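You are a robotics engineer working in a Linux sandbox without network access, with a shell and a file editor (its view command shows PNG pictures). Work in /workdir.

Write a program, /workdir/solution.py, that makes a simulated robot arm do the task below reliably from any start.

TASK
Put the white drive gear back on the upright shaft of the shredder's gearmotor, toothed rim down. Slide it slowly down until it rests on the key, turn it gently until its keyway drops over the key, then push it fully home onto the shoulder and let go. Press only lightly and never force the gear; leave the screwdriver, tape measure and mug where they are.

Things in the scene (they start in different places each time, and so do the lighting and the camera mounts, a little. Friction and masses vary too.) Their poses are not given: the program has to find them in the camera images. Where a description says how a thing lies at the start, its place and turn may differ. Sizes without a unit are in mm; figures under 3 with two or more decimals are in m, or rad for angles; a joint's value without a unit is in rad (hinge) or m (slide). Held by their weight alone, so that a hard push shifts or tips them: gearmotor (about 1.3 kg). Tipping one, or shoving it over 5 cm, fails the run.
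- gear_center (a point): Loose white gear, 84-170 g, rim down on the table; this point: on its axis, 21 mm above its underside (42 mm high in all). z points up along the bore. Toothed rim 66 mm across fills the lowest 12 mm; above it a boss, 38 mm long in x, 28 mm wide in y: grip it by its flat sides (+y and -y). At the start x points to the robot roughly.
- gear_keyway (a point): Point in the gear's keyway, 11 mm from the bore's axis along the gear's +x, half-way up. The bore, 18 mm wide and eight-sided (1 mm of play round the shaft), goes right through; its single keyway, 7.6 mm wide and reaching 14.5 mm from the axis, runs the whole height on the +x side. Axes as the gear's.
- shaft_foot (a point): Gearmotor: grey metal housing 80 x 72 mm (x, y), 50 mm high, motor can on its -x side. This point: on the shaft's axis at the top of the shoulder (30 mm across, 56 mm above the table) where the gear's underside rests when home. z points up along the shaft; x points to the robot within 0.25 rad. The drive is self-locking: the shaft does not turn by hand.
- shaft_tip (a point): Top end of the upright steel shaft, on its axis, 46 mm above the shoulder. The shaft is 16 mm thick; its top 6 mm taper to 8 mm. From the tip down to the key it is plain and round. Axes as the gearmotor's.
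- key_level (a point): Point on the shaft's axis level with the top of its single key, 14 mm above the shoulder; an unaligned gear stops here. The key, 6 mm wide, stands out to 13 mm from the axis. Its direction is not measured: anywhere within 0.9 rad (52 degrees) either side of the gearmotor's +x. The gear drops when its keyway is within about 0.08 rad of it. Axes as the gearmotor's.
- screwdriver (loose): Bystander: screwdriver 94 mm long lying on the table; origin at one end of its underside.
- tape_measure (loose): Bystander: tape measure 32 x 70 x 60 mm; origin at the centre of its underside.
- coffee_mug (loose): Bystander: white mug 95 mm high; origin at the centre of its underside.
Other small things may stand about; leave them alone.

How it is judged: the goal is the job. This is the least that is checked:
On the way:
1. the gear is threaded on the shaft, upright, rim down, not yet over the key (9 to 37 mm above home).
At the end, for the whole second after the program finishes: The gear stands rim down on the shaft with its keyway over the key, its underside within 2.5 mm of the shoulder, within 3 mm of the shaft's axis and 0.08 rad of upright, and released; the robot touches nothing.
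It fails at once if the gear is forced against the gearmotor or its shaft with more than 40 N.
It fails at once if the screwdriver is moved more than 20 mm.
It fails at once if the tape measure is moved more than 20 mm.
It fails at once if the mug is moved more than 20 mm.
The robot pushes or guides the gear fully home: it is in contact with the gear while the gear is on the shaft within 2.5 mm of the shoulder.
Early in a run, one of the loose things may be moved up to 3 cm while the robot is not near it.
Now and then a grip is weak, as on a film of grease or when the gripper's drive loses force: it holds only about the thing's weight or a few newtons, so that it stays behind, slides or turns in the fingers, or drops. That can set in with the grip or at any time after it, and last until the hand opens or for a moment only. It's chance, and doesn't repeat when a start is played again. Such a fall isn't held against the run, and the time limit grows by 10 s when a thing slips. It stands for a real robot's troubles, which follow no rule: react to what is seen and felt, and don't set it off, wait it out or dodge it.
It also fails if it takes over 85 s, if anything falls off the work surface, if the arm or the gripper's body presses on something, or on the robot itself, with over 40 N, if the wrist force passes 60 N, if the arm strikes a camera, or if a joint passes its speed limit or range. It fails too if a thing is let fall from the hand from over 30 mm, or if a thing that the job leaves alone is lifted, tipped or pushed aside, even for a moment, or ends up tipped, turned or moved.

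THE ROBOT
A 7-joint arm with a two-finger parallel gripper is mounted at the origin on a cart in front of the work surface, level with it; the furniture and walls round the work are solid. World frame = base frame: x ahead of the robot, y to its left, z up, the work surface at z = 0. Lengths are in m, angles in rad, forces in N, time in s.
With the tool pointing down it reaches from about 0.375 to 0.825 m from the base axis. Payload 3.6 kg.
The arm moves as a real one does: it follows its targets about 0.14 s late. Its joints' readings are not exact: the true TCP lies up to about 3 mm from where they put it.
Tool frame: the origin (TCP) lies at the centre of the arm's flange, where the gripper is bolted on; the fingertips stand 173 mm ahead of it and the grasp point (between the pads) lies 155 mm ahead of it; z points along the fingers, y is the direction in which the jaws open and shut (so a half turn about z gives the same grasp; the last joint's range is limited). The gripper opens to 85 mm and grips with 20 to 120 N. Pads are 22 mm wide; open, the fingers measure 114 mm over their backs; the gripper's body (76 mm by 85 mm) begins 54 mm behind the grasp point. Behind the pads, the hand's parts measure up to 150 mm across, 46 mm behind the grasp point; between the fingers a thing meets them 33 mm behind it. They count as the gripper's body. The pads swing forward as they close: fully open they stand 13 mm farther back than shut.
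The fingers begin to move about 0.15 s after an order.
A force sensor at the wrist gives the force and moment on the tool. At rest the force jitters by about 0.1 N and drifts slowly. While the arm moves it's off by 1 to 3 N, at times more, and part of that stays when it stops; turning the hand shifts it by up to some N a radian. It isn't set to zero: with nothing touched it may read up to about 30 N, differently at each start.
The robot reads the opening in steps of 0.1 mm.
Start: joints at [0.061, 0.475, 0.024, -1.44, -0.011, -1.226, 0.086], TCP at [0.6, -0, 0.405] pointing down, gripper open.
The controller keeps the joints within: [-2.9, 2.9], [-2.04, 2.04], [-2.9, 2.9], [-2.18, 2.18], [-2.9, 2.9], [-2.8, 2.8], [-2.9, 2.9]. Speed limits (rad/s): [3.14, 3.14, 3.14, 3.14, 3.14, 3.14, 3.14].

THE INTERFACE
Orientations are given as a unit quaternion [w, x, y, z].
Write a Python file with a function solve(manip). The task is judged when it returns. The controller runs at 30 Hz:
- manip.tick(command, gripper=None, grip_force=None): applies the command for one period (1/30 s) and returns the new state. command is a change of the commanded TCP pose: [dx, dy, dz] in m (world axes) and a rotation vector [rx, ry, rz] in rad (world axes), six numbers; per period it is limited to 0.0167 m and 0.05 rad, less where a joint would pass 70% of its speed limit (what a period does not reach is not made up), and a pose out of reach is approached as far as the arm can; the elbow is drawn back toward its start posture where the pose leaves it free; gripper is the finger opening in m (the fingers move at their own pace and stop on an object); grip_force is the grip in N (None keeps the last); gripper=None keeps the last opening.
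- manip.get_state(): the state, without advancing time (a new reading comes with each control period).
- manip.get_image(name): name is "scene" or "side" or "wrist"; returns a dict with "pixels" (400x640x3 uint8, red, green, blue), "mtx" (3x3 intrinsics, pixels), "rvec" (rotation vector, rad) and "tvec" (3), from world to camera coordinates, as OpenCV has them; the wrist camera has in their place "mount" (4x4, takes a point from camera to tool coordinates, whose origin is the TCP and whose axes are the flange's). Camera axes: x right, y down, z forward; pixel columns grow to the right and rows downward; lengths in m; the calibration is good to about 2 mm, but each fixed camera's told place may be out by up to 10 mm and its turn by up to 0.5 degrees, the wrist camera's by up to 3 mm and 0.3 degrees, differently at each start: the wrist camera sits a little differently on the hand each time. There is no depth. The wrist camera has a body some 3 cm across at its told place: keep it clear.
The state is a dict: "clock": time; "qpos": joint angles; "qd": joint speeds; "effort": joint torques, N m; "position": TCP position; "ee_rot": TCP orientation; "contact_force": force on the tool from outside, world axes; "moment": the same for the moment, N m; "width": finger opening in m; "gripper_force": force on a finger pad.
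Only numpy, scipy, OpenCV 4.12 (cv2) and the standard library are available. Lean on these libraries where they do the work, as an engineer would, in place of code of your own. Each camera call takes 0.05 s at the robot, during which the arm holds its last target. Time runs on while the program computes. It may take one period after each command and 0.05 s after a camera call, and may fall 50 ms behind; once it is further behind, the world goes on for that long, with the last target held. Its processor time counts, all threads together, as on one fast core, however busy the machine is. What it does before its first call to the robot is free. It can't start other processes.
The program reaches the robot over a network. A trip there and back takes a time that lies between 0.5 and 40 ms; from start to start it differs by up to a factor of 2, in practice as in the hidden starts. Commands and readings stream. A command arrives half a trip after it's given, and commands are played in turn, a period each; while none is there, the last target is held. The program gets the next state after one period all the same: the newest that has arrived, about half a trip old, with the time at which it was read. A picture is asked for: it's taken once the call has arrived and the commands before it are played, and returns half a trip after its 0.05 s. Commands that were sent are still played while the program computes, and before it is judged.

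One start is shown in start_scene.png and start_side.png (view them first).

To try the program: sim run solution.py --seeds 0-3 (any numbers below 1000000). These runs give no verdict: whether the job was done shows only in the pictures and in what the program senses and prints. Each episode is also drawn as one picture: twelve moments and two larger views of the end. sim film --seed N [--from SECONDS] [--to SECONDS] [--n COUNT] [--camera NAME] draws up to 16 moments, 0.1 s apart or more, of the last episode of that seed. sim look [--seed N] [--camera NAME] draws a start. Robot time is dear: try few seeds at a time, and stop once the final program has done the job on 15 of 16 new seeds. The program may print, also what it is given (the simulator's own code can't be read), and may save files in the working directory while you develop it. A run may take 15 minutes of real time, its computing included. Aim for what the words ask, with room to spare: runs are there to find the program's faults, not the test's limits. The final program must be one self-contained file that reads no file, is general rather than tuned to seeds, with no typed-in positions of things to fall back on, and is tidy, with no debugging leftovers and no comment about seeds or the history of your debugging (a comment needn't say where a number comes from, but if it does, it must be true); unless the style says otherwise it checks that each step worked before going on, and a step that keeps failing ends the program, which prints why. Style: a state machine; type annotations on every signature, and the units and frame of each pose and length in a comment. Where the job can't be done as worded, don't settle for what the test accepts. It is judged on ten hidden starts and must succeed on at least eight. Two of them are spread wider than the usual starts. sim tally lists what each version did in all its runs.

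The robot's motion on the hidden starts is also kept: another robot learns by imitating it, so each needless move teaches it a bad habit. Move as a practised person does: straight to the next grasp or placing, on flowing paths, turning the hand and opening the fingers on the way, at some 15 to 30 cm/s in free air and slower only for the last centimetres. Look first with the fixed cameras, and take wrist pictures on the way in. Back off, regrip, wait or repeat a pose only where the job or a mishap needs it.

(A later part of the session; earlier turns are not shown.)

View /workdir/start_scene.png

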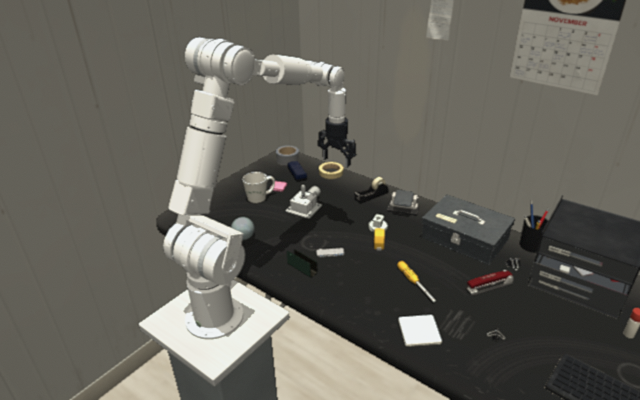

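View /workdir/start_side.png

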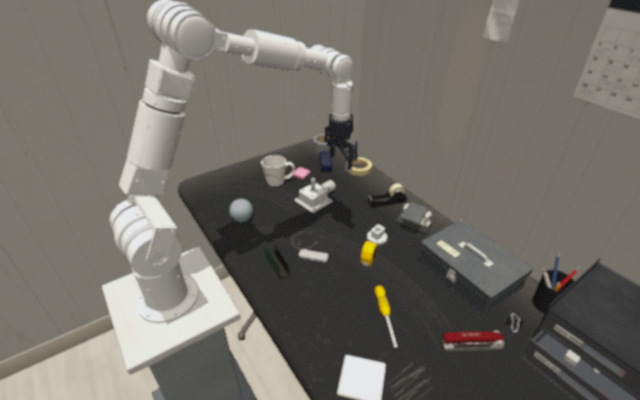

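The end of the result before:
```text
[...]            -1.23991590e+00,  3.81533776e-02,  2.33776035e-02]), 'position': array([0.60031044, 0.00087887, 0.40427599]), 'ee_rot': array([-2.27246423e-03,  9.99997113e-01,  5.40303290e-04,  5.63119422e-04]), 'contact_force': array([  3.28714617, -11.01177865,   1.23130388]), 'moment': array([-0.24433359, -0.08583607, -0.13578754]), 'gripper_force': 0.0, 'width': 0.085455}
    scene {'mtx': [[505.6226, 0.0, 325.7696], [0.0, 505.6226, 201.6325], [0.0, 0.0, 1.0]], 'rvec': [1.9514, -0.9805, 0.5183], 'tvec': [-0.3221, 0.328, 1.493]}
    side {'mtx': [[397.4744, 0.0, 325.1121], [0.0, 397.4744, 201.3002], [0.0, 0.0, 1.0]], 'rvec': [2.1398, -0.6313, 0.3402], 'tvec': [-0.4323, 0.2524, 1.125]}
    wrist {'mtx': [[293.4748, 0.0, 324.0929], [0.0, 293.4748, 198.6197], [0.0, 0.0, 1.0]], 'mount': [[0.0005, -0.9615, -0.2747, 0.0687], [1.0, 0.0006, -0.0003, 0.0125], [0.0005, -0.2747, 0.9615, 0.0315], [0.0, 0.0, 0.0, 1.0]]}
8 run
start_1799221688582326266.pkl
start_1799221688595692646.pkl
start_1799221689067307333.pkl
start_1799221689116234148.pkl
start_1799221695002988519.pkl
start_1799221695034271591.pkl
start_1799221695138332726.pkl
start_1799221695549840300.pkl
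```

```bash
cd /workdir; cat > m.py <<'E'
import pickle,glob,cv2,numpy as np
D=[pickle.load(open(f,'rb')) for f in sorted(glob.glob('data/start_*.pkl'))]
W=[d['wrist']['pixels'][:,:,::-1] for d in D]
cv2.imwrite('pics/w.png',np.vstack([np.hstack(W[i:i+2]) for i in range(0,8,2)]))
S=[np.hstack([cv2.resize(d[n]['pixels'][140:300,220:460,::-1],None,fx=2,fy=2,interpolation=cv2.INTER_CUBIC) for n in('scene','side')]) for d in D]
cv2.imwrite('pics/s.png',np.vstack([np.hstack(S[i:i+2]) for i in range(0,8,2)]))
E
python3 m.py
```

View /workdir/pics/w.png

View /workdir/pics/s.png

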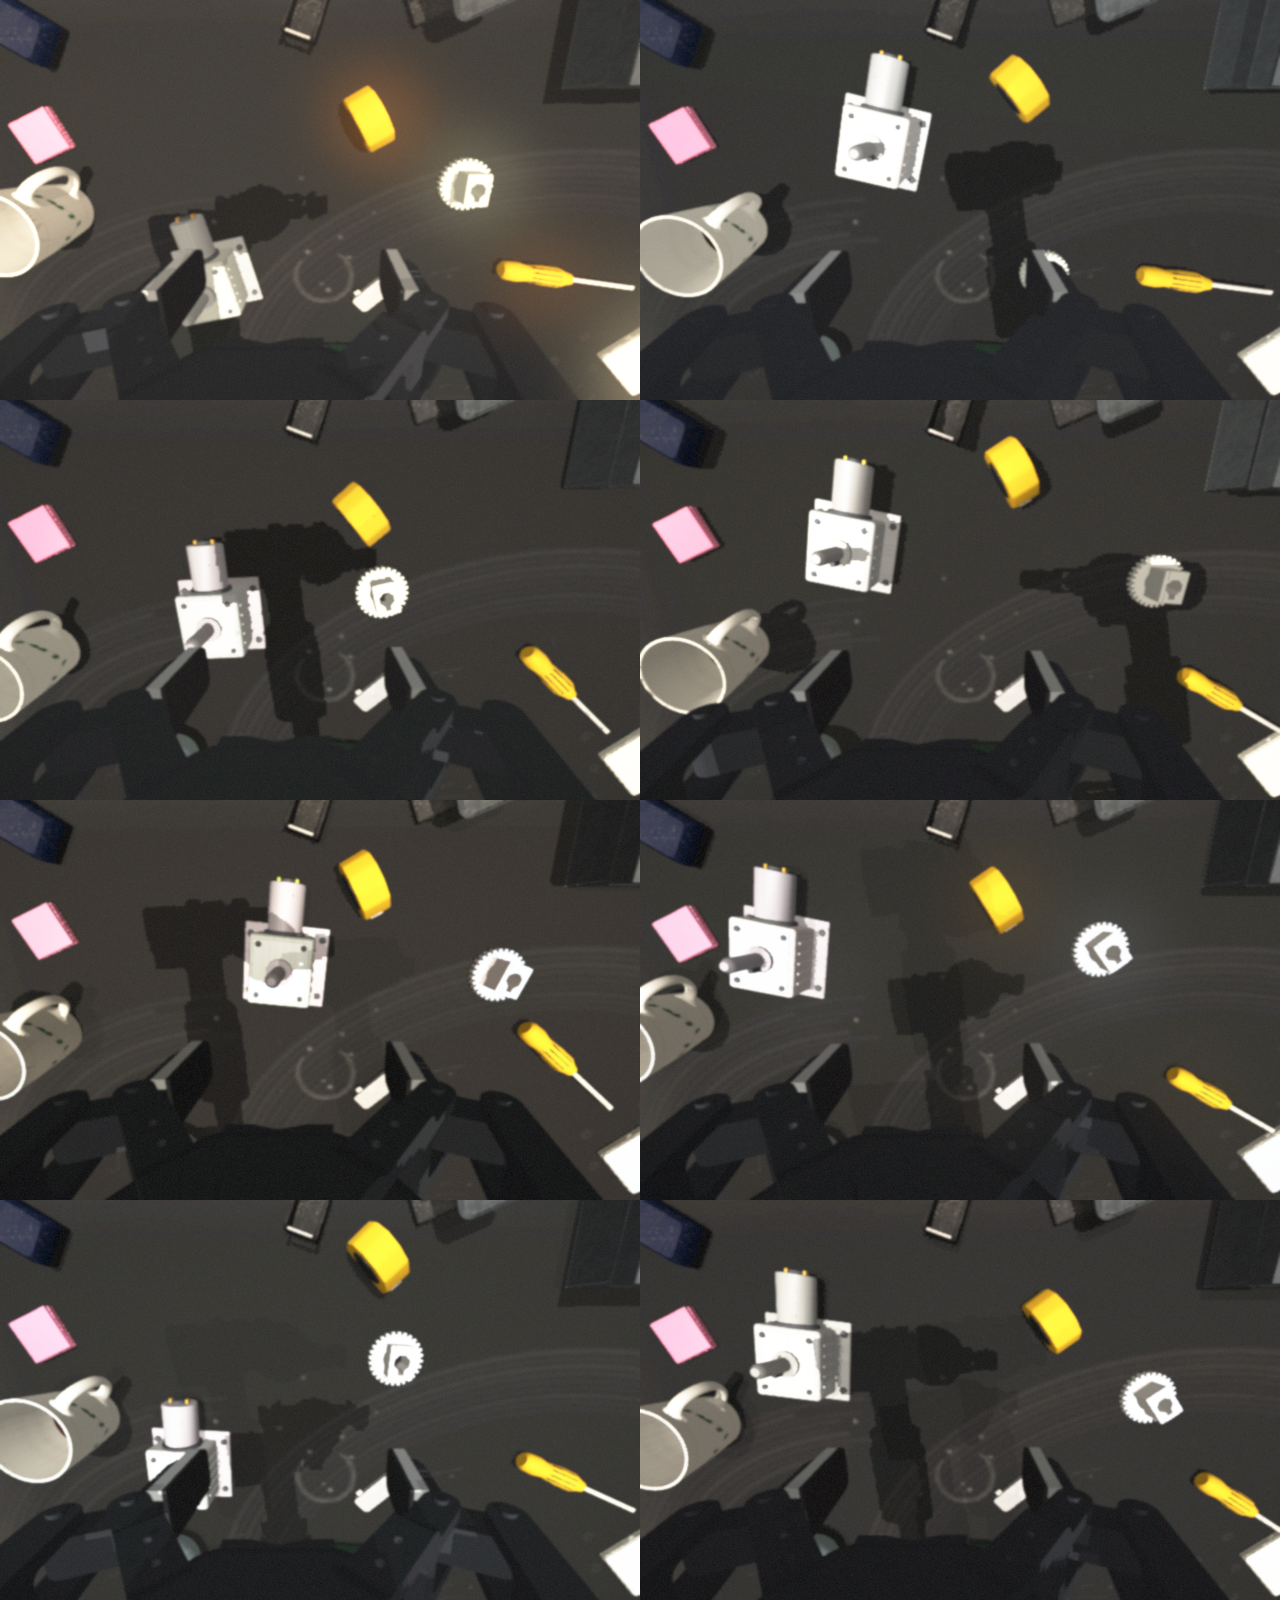

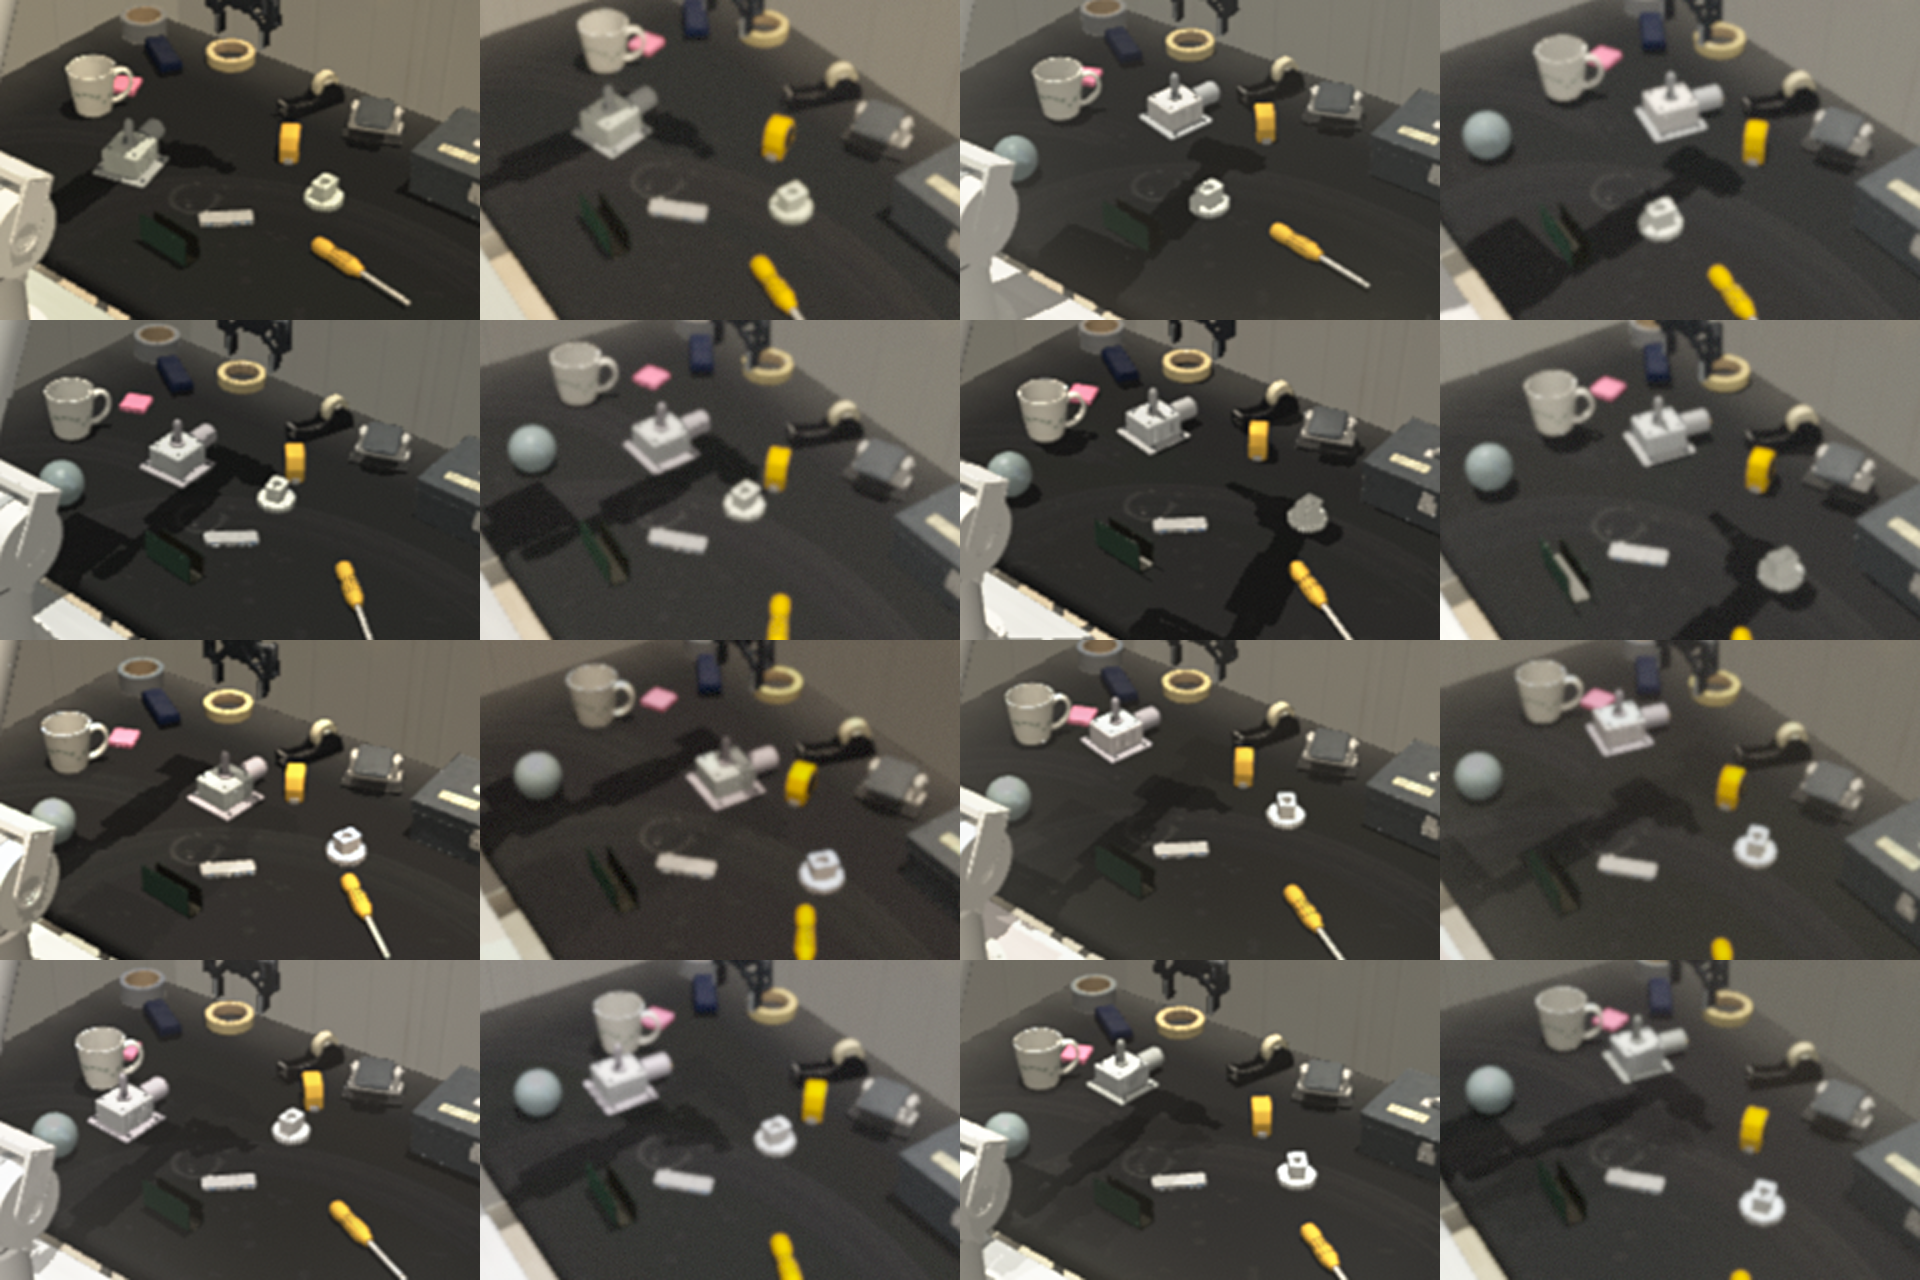

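```bash
cd /workdir; cat > util.py <<'E'
import pickle,glob,cv2,numpy as np
from scipy.spatial.transform import Rotation as Rot
def tool(s):
    T=np.eye(4);T[:3,:3]=Rot.from_quat(s['ee_rot'],scalar_first=True).as_matrix();T[:3,3]=s['position'];return T
def P(im,s=None):
    if 'mount' in im: E=np.linalg.inv(tool(s)@im['mount'])[:3]
    else: E=np.c_[cv2.Rodrigues(np.array(im['rvec'],float))[0],im['tvec']]
    return np.array(im['mtx'])@E
def back(Pm,uv,z):
    H=np.c_[Pm[:,0],Pm[:,1],Pm[:,2]*z+Pm[:,3]];p=np.linalg.solve(H,[uv[0],uv[1],1]);return p[:2]/p[2]
def rect(px,Pm,c,z,half=0.08,n=640,yaw=0):
    H=np.c_[Pm[:,0],Pm[:,1],Pm[:,2]*z+Pm[:,3]];k=2*half/n
    co,si=np.cos(yaw),np.sin(yaw)
    A=np.array([[co,-si,c[0]],[si,co,c[1]],[0,0,1]])@np.array([[0,-k,half],[-k,0,half],[0,0,1]])
    return cv2.warpPerspective(px[:,:,::-1],H@A,(n,n),flags=cv2.INTER_CUBIC|cv2.WARP_INVERSE_MAP)
E
cat > m.py <<'E'
from util import *
D=[pickle.load(open(f,'rb')) for f in sorted(glob.glob('data/start_*.pkl'))]
o=[]
for i,uv,g in[(1,(232,150),(404,274)),(3,(205,152),(512,181)),(4,(281,168),(499,174)),(7,(148,165),(509,198))]:
    d=D[i];Pm=P(d['wrist'],d['state']);c=back(Pm,uv,0.056);print(i,c,back(Pm,g,0.012),d['state']['contact_force'])
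    o.append(rect(d['wrist']['pixels'],Pm,c+[.02,0],0.05,0.1,800))
cv2.imwrite('pics/w.png',np.vstack([np.hstack(o[:2]),np.hstack(o[2:])]))
E
python3 m.py
```

View /workdir/pics/w.png

```text
1 [0.63291975 0.08900649] [ 0.45885193 -0.11994387] [  6.08706841  11.7998448  -19.77115032]
3 [0.63071795 0.11829238] [ 0.59009287 -0.24510071] [ -0.45421587  -4.31822908 -16.9479976 ]
4 [0.61352577 0.03711846] [ 0.59894211 -0.22740332] [  2.74199614 -13.89418793  -2.70162273]
7 [0.61648022 0.18210496] [ 0.56796242 -0.24518745] [  3.28714617 -11.01177865   1.23130388]
```

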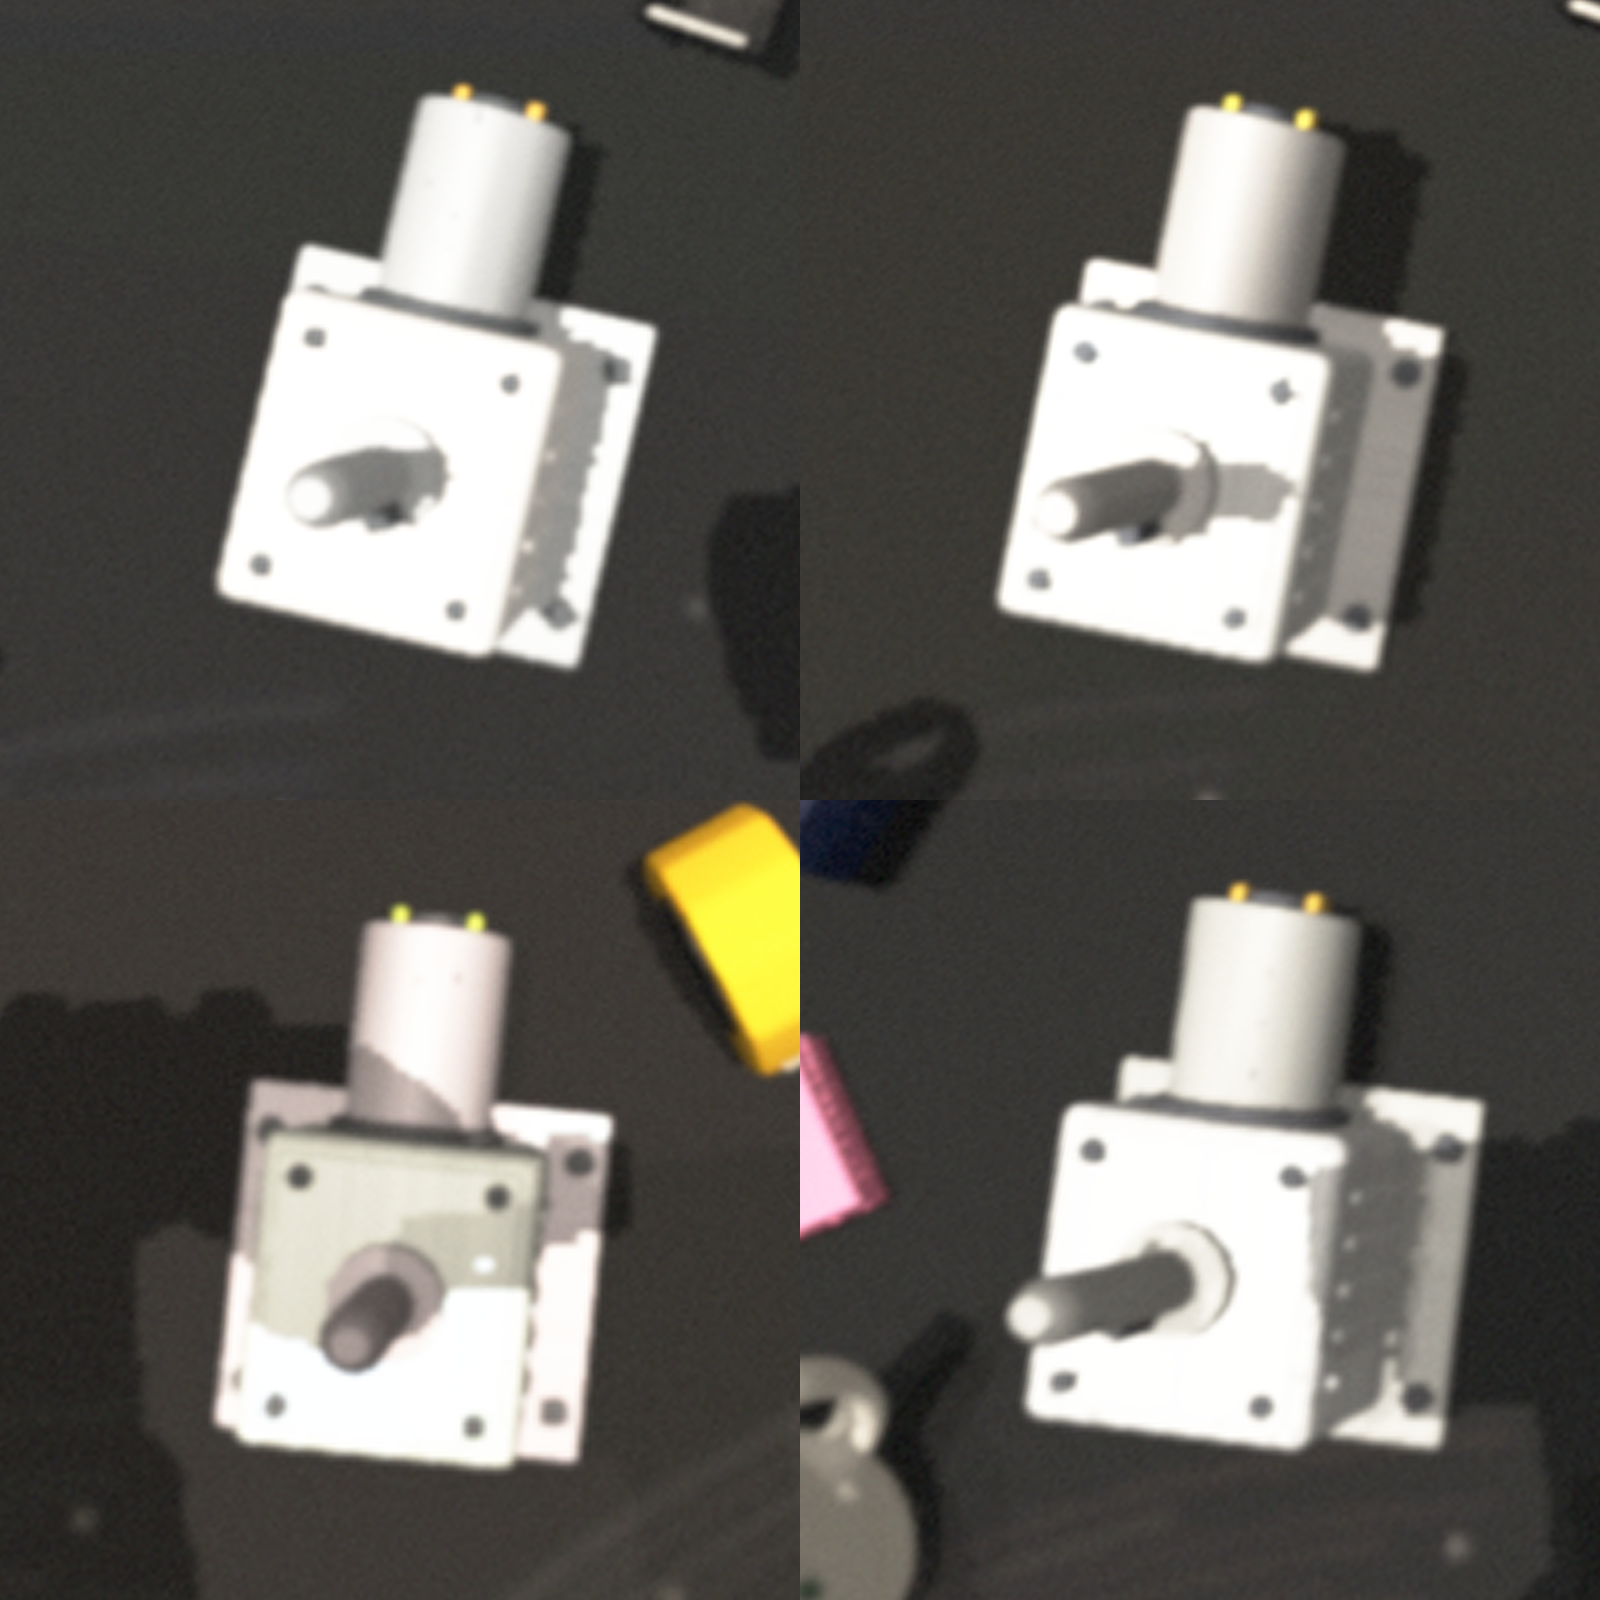

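```bash
cd /workdir; cat > coarse.py <<'E'
import cv2,numpy as np,time
from scipy import ndimage
def project(Pm,pts):
    q=np.asarray(pts)@Pm[:,:3].T+Pm[:,3];return q[...,:2]/q[...,2:]
def box(x0,x1,hy,z0,z1): return np.array([[x,y,z] for x in(x0,x1) for y in(-hy,hy) for z in(z0,z1)])
A=np.linspace(0,2*np.pi,20,endpoint=False)
def drum(r,z0,z1): return np.array([[r*np.cos(a),r*np.sin(a),z] for a in A for z in(z0,z1)])
GEAR=[drum(.032,0,.012),box(-.019,.019,.014,.012,.042)]
MOTOR=[box(-.048,.048,.05,0,.005),box(-.04,.04,.036,0,.05),drum(.008,.05,.1),drum(.02,-.098,-.04)[:,[2,0,1]]+[0,0,.027]]
def place(p,x,y,yaw):
    c,s=np.cos(yaw),np.sin(yaw);return p@np.array([[c,s,0],[-s,c,0],[0,0,1]])+[x,y,0]
GX=np.arange(.3,.9,.004);GY=np.arange(-.5,.5,.004)
G=np.stack(np.meshgrid(GX,GY,[0.],indexing='ij'),-1)[:,:,0]
def pale(px,Pm):
    lo=px.min(2).astype(np.float32);hi=px.max(2).astype(np.float32)
    uv=project(Pm,G[::5,::5]).astype(np.float32)
    t=np.median(cv2.remap(lo,uv,None,cv2.INTER_NEAREST))
    return np.clip((lo-t-20)/35,0,1)*np.clip((.35-(hi-lo)/(hi+1))/.1,0,1)
def smap(fg,Pm,parts):
    out=np.zeros(G.shape[:2],np.float32);M=60
    fg=cv2.copyMakeBorder(fg,M,M,M,M,cv2.BORDER_CONSTANT)
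    for i in range(0,len(GX),25):
      for j in range(0,len(GY),25):
        t=G[i:i+25,j:j+25];c=t[12,12];uv=project(Pm,t)
        if uv.min()<0 or uv[...,0].max()>639 or uv[...,1].max()>399: continue
        ps=[project(Pm,place(p,c[0],c[1],np.arctan2(-c[1],-c[0])))-project(Pm,c) for p in parts]
        al=np.vstack(ps);lo=np.floor(al.min(0)).astype(int)-5;sz=np.ceil(al.max(0)).astype(int)+6-lo
        m=np.zeros(sz[::-1],np.uint8)
        for p in ps: cv2.fillConvexPoly(m,cv2.convexHull(np.round((p-lo)*16).astype(np.int32)),1,shift=4)
        ring=cv2.dilate(m,np.ones((9,9),np.uint8))-m
        k=(m/m.sum()-ring/ring.sum()).astype(np.float32)
        q=uv+lo+M;a=np.maximum(np.floor(q.min((0,1))).astype(int),0);b=np.ceil(q.max((0,1))).astype(int)+sz+1
        r=cv2.matchTemplate(fg[a[1]:b[1],a[0]:b[0]],k,cv2.TM_CCORR)
        out[i:i+25,j:j+25]=cv2.remap(r,(q-a).astype(np.float32),None,cv2.INTER_LINEAR)
    return out
def find(views,parts,n=3):
    ms=[smap(fg,Pm,parts) for fg,Pm in views]
    tot=np.mean([ndimage.maximum_filter(m,7) for m in ms],0)*.8+.2*np.mean(ms,0);res=[]
    for _ in range(n):
        i,j=np.unravel_index(tot.argmax(),tot.shape);res.append((G[i,j,:2],tot[i,j]));tot[max(0,i-15):i+15,max(0,j-15):j+15]=0
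    return res
if __name__=='__main__':
    from util import *
    for f in sorted(glob.glob('data/start_*.pkl')):
        d=pickle.load(open(f,'rb'));t=time.process_time()
        v=[(pale(d[n]['pixels'],P(d[n])),P(d[n])) for n in('scene','side')]
        for p in(GEAR,MOTOR):print('  '.join(f'{np.round(a,3)} {b:.2f}' for a,b in find(v,p)),end=' | ')
        print(time.process_time()-t)
E
python3 coarse.py
```

```text
Traceback (most recent call last):
  File "/workdir/coarse.py", line 47, in <module>
    for p in(GEAR,MOTOR):print('  '.join(f'{np.round(a,3)} {b:.2f}' for a,b in find(v,p)),end=' | ')
                                                                               ~~~~^^^^^
  File "/workdir/coarse.py", line 37, in find
    ms=[smap(fg,Pm,parts) for fg,Pm in views]
        ~~~~^^^^^^^^^^^^^
  File "/workdir/coarse.py", line 24, in smap
    t=G[i:i+25,j:j+25];c=t[12,12];uv=project(Pm,t)
                         ~^^^^^^^
IndexError: index 12 is out of bounds for axis 0 with size 1
```

```bash
cd /workdir; sed -i 's/GX=np.arange(.3,.9,.004);GY=np.arange(-.5,.5,.004)/GX=.3+np.arange(150)*.004;GY=-.5+np.arange(250)*.004/' coarse.py; python3 coarse.py
```

```text
[ 0.588 -0.196] 0.86  [0.556 0.332] 0.45  [0.432 0.156] 0.45 | [0.452 0.132] 0.84  [ 0.3 -0.5] 0.62  [0.58  0.348] 0.56 | 0.21393131600000004
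[ 0.456 -0.12 ] 0.88  [0.352 0.248] 0.53  [0.532 0.296] 0.47 | [0.632 0.088] 0.73  [ 0.3 -0.5] 0.61  [0.552 0.32 ] 0.56 | 0.15368321000000007
[ 0.576 -0.084] 0.87  [0.352 0.24 ] 0.62  [ 0.844 -0.112] 0.48 | [0.54 0.12] 0.78  [ 0.304 -0.5  ] 0.63  [0.508 0.38 ] 0.55 | 0.15407154899999997
[ 0.6  -0.24] 0.87  [0.352 0.264] 0.59  [ 0.848 -0.096] 0.53 | [0.632 0.144] 0.67  [ 0.308 -0.488] 0.60  [0.528 0.34 ] 0.54 | 0.149571146
[ 0.596 -0.224] 0.91  [0.344 0.252] 0.63  [ 0.848 -0.108] 0.50 | [0.604 0.044] 0.75  [ 0.3   -0.496] 0.63  [0.532 0.392] 0.49 | 0.149542646
[ 0.62  -0.176] 0.86  [0.34  0.248] 0.62  [0.532 0.372] 0.49 | [0.604 0.208] 0.62  [ 0.3 -0.5] 0.59  [0.548 0.388] 0.53 | 0.14790001399999997
[ 0.632 -0.08 ] 0.87  [0.36  0.256] 0.59  [ 0.856 -0.096] 0.50 | [ 0.312 -0.492] 0.63  [0.472 0.18 ] 0.54  [0.576 0.36 ] 0.48 | 0.14677146200000002
[ 0.564 -0.24 ] 0.86  [0.348 0.252] 0.63  [ 0.84  -0.108] 0.49 | [0.612 0.184] 0.66  [ 0.3   -0.496] 0.61  [0.548 0.36 ] 0.52 | 0.14951522500000025
```

```bash
cd /workdir; cat > m.py <<'E'
from util import *
from coarse import *
D=[pickle.load(open(f,'rb')) for f in sorted(glob.glob('data/start_*.pkl'))]
o=[]
for i,uv,sc in[(1,(232,150),[(315,337),(510,383),(260,565),(456,610)]),(4,(281,168),[(299,376),(497,397),(275,606),(473,626)])]:
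    d=D[i];Pm=P(d['wrist'],d['state']);c=back(Pm,uv,0.056)+[.02,0]
    s=np.array([[c[0]+.1-v/4000,c[1]+.1-u/4000] for u,v in sc]);c=s.mean(0);e=s[0]+s[1]-s[2]-s[3];yaw=np.arctan2(e[1],e[0]);print(c,yaw,np.linalg.norm(e)/2,np.linalg.norm(s[0]+s[2]-s[1]-s[3])/2)
    for z in(.005,.027):
        im=rect(d['wrist']['pixels'],Pm,c,z,0.11,880,yaw)
        for k in range(0,880,40):cv2.line(im,(k,0),(k,880),(0,0,255) if k==440 else(0,120,0));cv2.line(im,(0,k),(880,k),(0,0,255) if k==440 else(0,120,0))
        o.append(im)
cv2.imwrite('pics/w.png',np.vstack([np.hstack(o[:2]),np.hstack(o[2:])]))
E
python3 m.py
```

View /workdir/pics/w.png

```text
[0.63448225 0.09269399] -0.23512931859499764 0.05848423932992536 0.05018123404221941
[0.60821327 0.04061846] -0.10419643526263375 0.05768787242566674 0.04976460212842056
```

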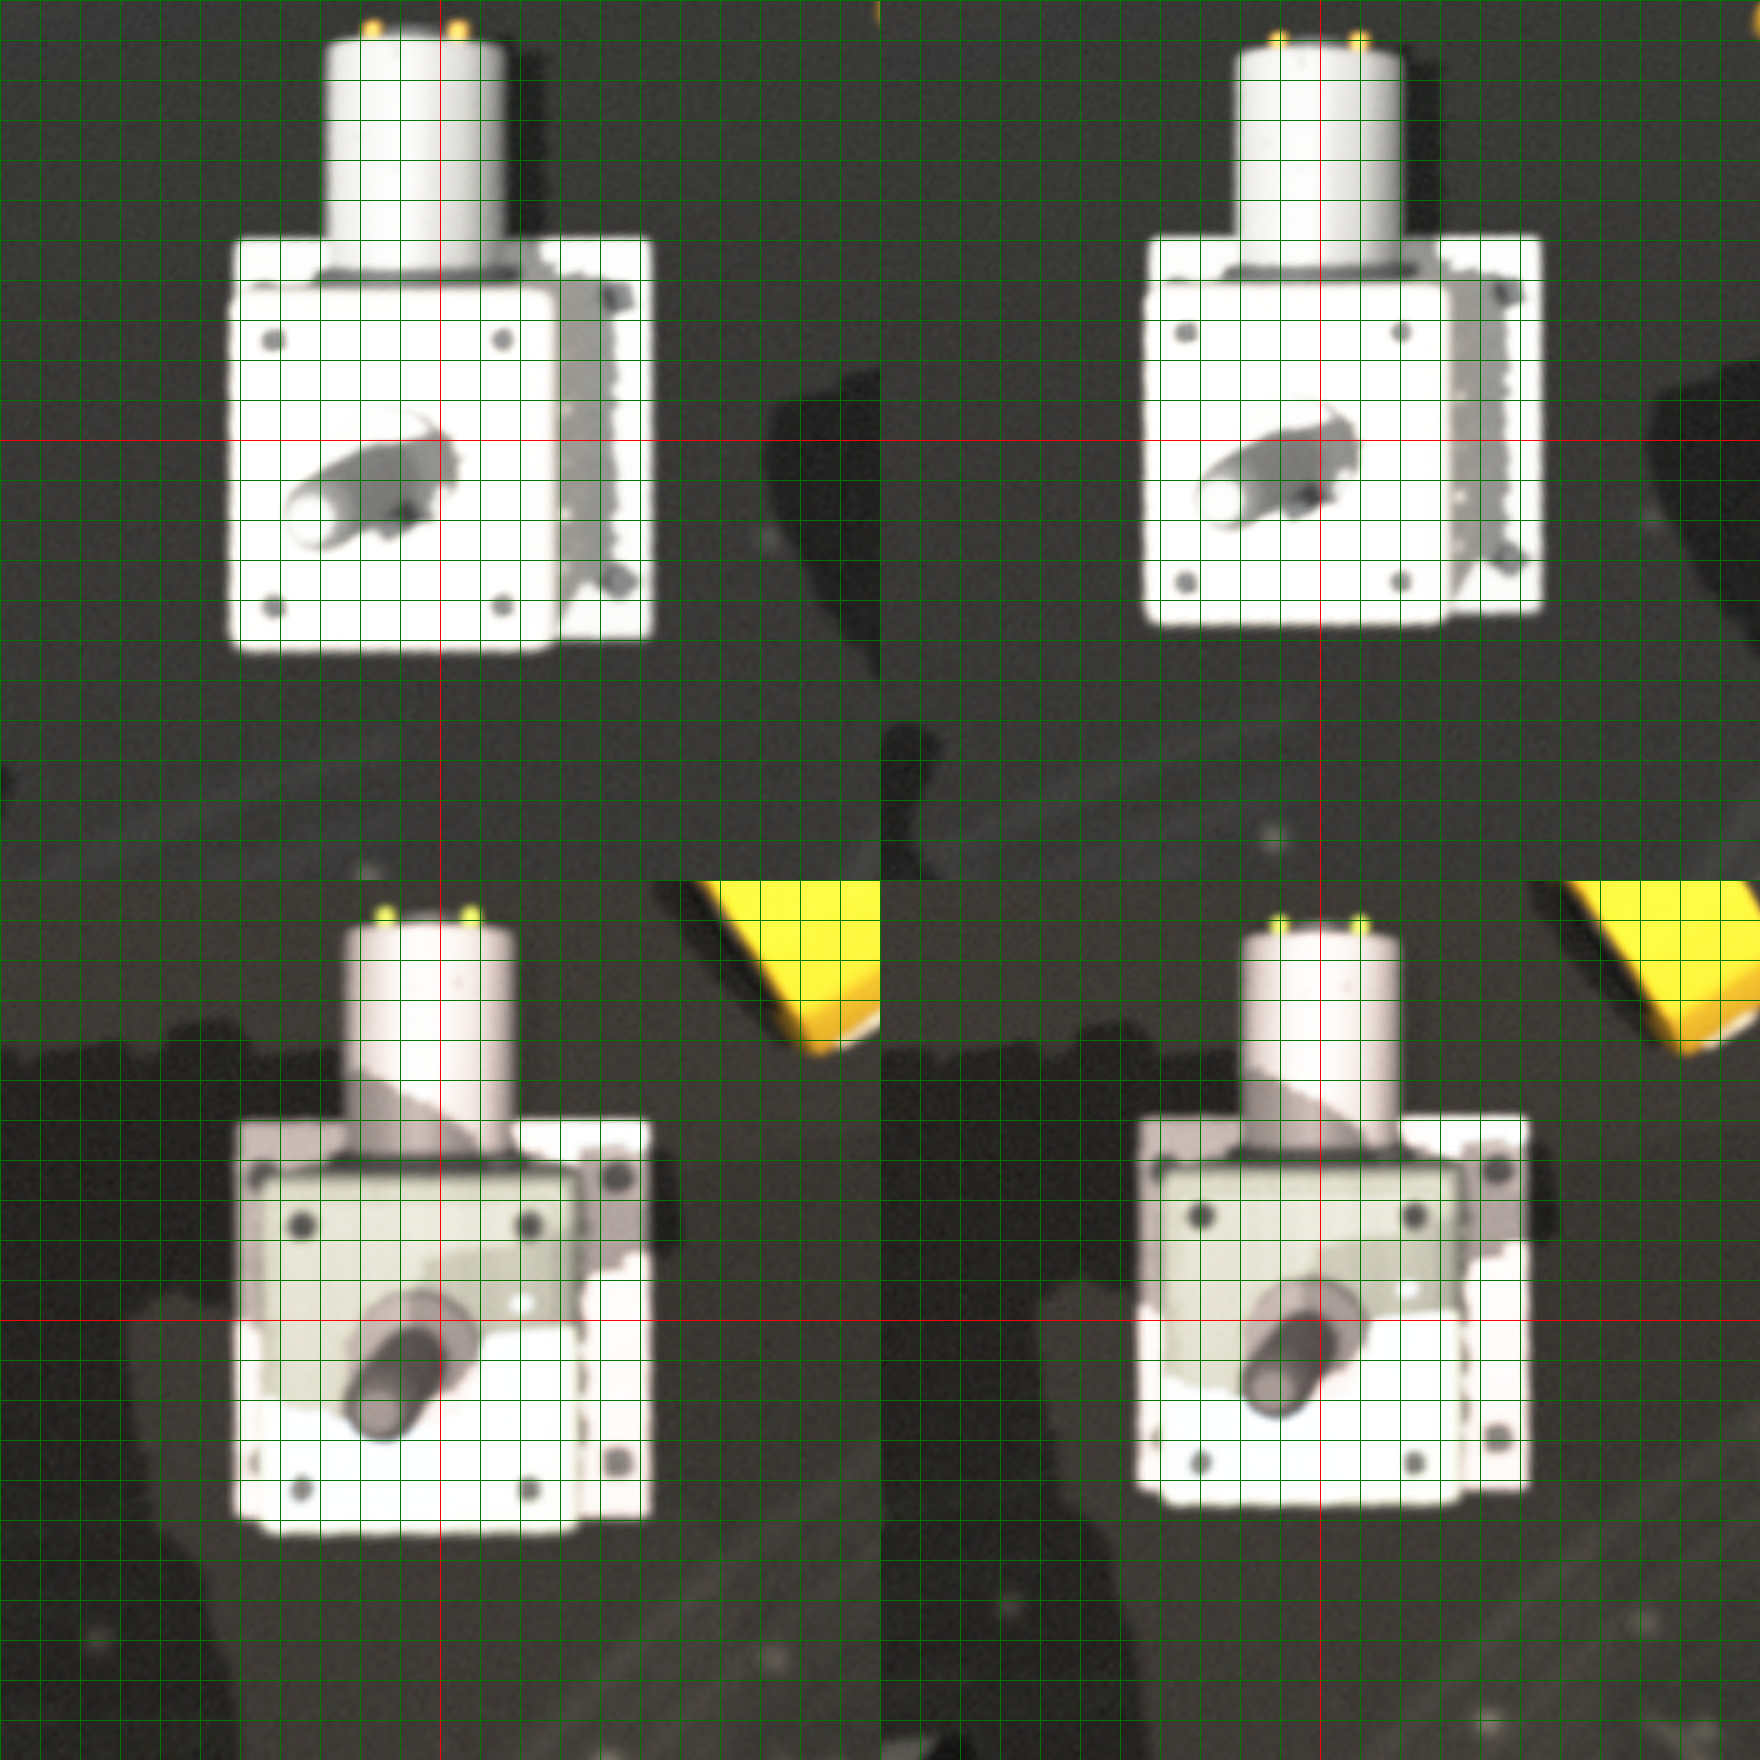

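```bash
cd /workdir; cat > coarse2.py <<'E'
from coarse import *
import coarse
MOTOR=[box(-.05,.05,.052,0,.005),box(-.04,.04,.036,0,.05),drum(.008,.05,.1),drum(.02,-.097,-.04)[:,[2,0,1]]+[0,0,.027]]
def grads(px):
    g=cv2.GaussianBlur(np.log(px.min(2).astype(np.float32)+25),(0,0),.8)
    d=np.dstack([cv2.Sobel(g,-1,1,0,scale=1/8),cv2.Sobel(g,-1,0,1,scale=1/8)])
    return d/np.sqrt((d*d).sum(2,keepdims=True)+.05**2)
def smap(fg,Pm,parts):
    out=np.zeros(G.shape[:2],np.float32);M=60
    fg=cv2.copyMakeBorder(fg,M,M,M,M,cv2.BORDER_CONSTANT)
    for i in range(0,len(GX),25):
      for j in range(0,len(GY),25):
        t=G[i:i+25,j:j+25];c=t[12,12];uv=project(Pm,t)
        if uv.min()<0 or uv[...,0].max()>639 or uv[...,1].max()>399: continue
        ps=[project(Pm,place(p,c[0],c[1],np.arctan2(-c[1],-c[0])))-project(Pm,c) for p in parts]
        al=np.vstack(ps);lo=np.floor(al.min(0)).astype(int)-5;sz=np.ceil(al.max(0)).astype(int)+6-lo
        m=np.zeros(sz[::-1],np.uint8)
        for p in ps: cv2.fillConvexPoly(m,cv2.convexHull(np.round((p-lo)*16).astype(np.int32)),1,shift=4)
        ring=cv2.dilate(m,np.ones((7,7),np.uint8))-m
        b=cv2.GaussianBlur(m.astype(np.float32),(0,0),.8)
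        e=np.dstack([cv2.Sobel(b,-1,1,0),cv2.Sobel(b,-1,0,1)]);e/=np.linalg.norm(e,axis=2).sum()
        k=np.dstack([(m/m.sum()-ring/ring.sum())*WF,e*(1-WF)]).astype(np.float32)
        q=uv+lo+M;a=np.maximum(np.floor(q.min((0,1))).astype(int),0);b=np.ceil(q.max((0,1))).astype(int)+sz+1
        r=cv2.matchTemplate(fg[a[1]:b[1],a[0]:b[0]],k,cv2.TM_CCORR)
        out[i:i+25,j:j+25]=cv2.remap(r,(q-a).astype(np.float32),None,cv2.INTER_LINEAR)
    return out
coarse.smap=smap
if __name__=='__main__':
  from util import *
  for WF in(0,.3):
    for f in sorted(glob.glob('data/start_*.pkl')):
        d=pickle.load(open(f,'rb'));t=time.process_time()
        v=[(np.dstack([pale(d[n]['pixels'],P(d[n])),grads(d[n]['pixels'])]),P(d[n])) for n in('scene','side')]
        for p in(GEAR,MOTOR):print('  '.join(f'{np.round(a,3)} {b:.2f}' for a,b in find(v,p)),end=' | ')
        print(time.process_time()-t)
E
python3 coarse2.py
```

```text
[ 0.588 -0.192] 0.89  [0.476 0.12 ] 0.57  [0.616 0.432] 0.52 | [0.456 0.136] 0.82  [ 0.316 -0.5  ] 0.41  [0.888 0.232] 0.36 | 0.4128284389999999
[ 0.456 -0.12 ] 0.90  [0.352 0.26 ] 0.60  [0.676 0.14 ] 0.57 | [0.632 0.088] 0.60  [ 0.308 -0.5  ] 0.49  [0.892 0.244] 0.34 | 0.4100617259999999
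[ 0.576 -0.084] 0.90  [0.348 0.244] 0.70  [0.576 0.164] 0.65 | [0.54 0.12] 0.74  [ 0.312 -0.5  ] 0.47  [0.504 0.388] 0.38 | 0.4165378310000001
[ 0.596 -0.24 ] 0.89  [0.356 0.268] 0.65  [0.68  0.192] 0.62 | [0.632 0.144] 0.47  [0.528 0.332] 0.44  [ 0.312 -0.492] 0.40 | 0.4104891959999999
[ 0.596 -0.224] 0.92  [0.348 0.256] 0.73  [0.636 0.08 ] 0.60 | [0.604 0.044] 0.78  [ 0.308 -0.5  ] 0.43  [0.54 0.04] 0.33 | 0.41406085800000003
[ 0.62  -0.176] 0.88  [0.336 0.252] 0.71  [0.656 0.264] 0.59 | [ 0.308 -0.5  ] 0.40  [0.604 0.208] 0.39  [0.536 0.4  ] 0.34 | 0.4158572810000001
[ 0.632 -0.08 ] 0.92  [0.356 0.264] 0.70  [0.464 0.224] 0.53 | [ 0.32  -0.492] 0.49  [0.48  0.184] 0.41  [0.896 0.256] 0.35 | 0.4153319390000001
[ 0.564 -0.24 ] 0.87  [0.348 0.256] 0.70  [0.66  0.232] 0.59 | [0.612 0.188] 0.56  [ 0.304 -0.5  ] 0.45  [0.548 0.176] 0.36 | 0.4191930829999997
[ 0.588 -0.192] 0.87  [0.476 0.12 ] 0.49  [ 0.852 -0.164] 0.46 | [0.456 0.136] 0.82  [ 0.312 -0.5  ] 0.45  [0.588 0.352] 0.37 | 0.4317947990000004
[ 0.456 -0.12 ] 0.89  [0.356 0.26 ] 0.54  [ 0.832 -0.112] 0.49 | [0.632 0.088] 0.63  [ 0.304 -0.5  ] 0.52  [0.556 0.312] 0.38 | 0.43708676299999993
[ 0.576 -0.084] 0.88  [0.352 0.244] 0.65  [0.576 0.164] 0.54 | [0.54 0.12] 0.74  [ 0.312 -0.5  ] 0.51  [0.504 0.388] 0.42 | 0.42044099099999954
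[ 0.596 -0.24 ] 0.88  [0.356 0.268] 0.60  [ 0.848 -0.096] 0.54 | [0.636 0.148] 0.52  [0.528 0.332] 0.45  [ 0.312 -0.492] 0.45 | 0.42889588099999987
[ 0.596 -0.224] 0.91  [0.344 0.252] 0.68  [ 0.844 -0.104] 0.51 | [0.604 0.044] 0.76  [ 0.308 -0.5  ] 0.48  [0.524 0.384] 0.35 | 0.4230712849999998
[ 0.62  -0.176] 0.86  [0.34  0.252] 0.65  [ 0.832 -0.112] 0.50 | [0.604 0.208] 0.44  [ 0.304 -0.5  ] 0.44  [0.548 0.384] 0.38 | 0.4091847350000002
[ 0.632 -0.08 ] 0.90  [0.356 0.264] 0.62  [ 0.856 -0.096] 0.50 | [ 0.316 -0.496] 0.52  [0.476 0.184] 0.43  [0.564 0.364] 0.31 | 0.40952447500000044
[ 0.564 -0.24 ] 0.85  [0.348 0.256] 0.66  [ 0.836 -0.108] 0.50 | [0.612 0.188] 0.58  [ 0.304 -0.5  ] 0.49  [0.544 0.364] 0.35 | 0.40366915999999975
```

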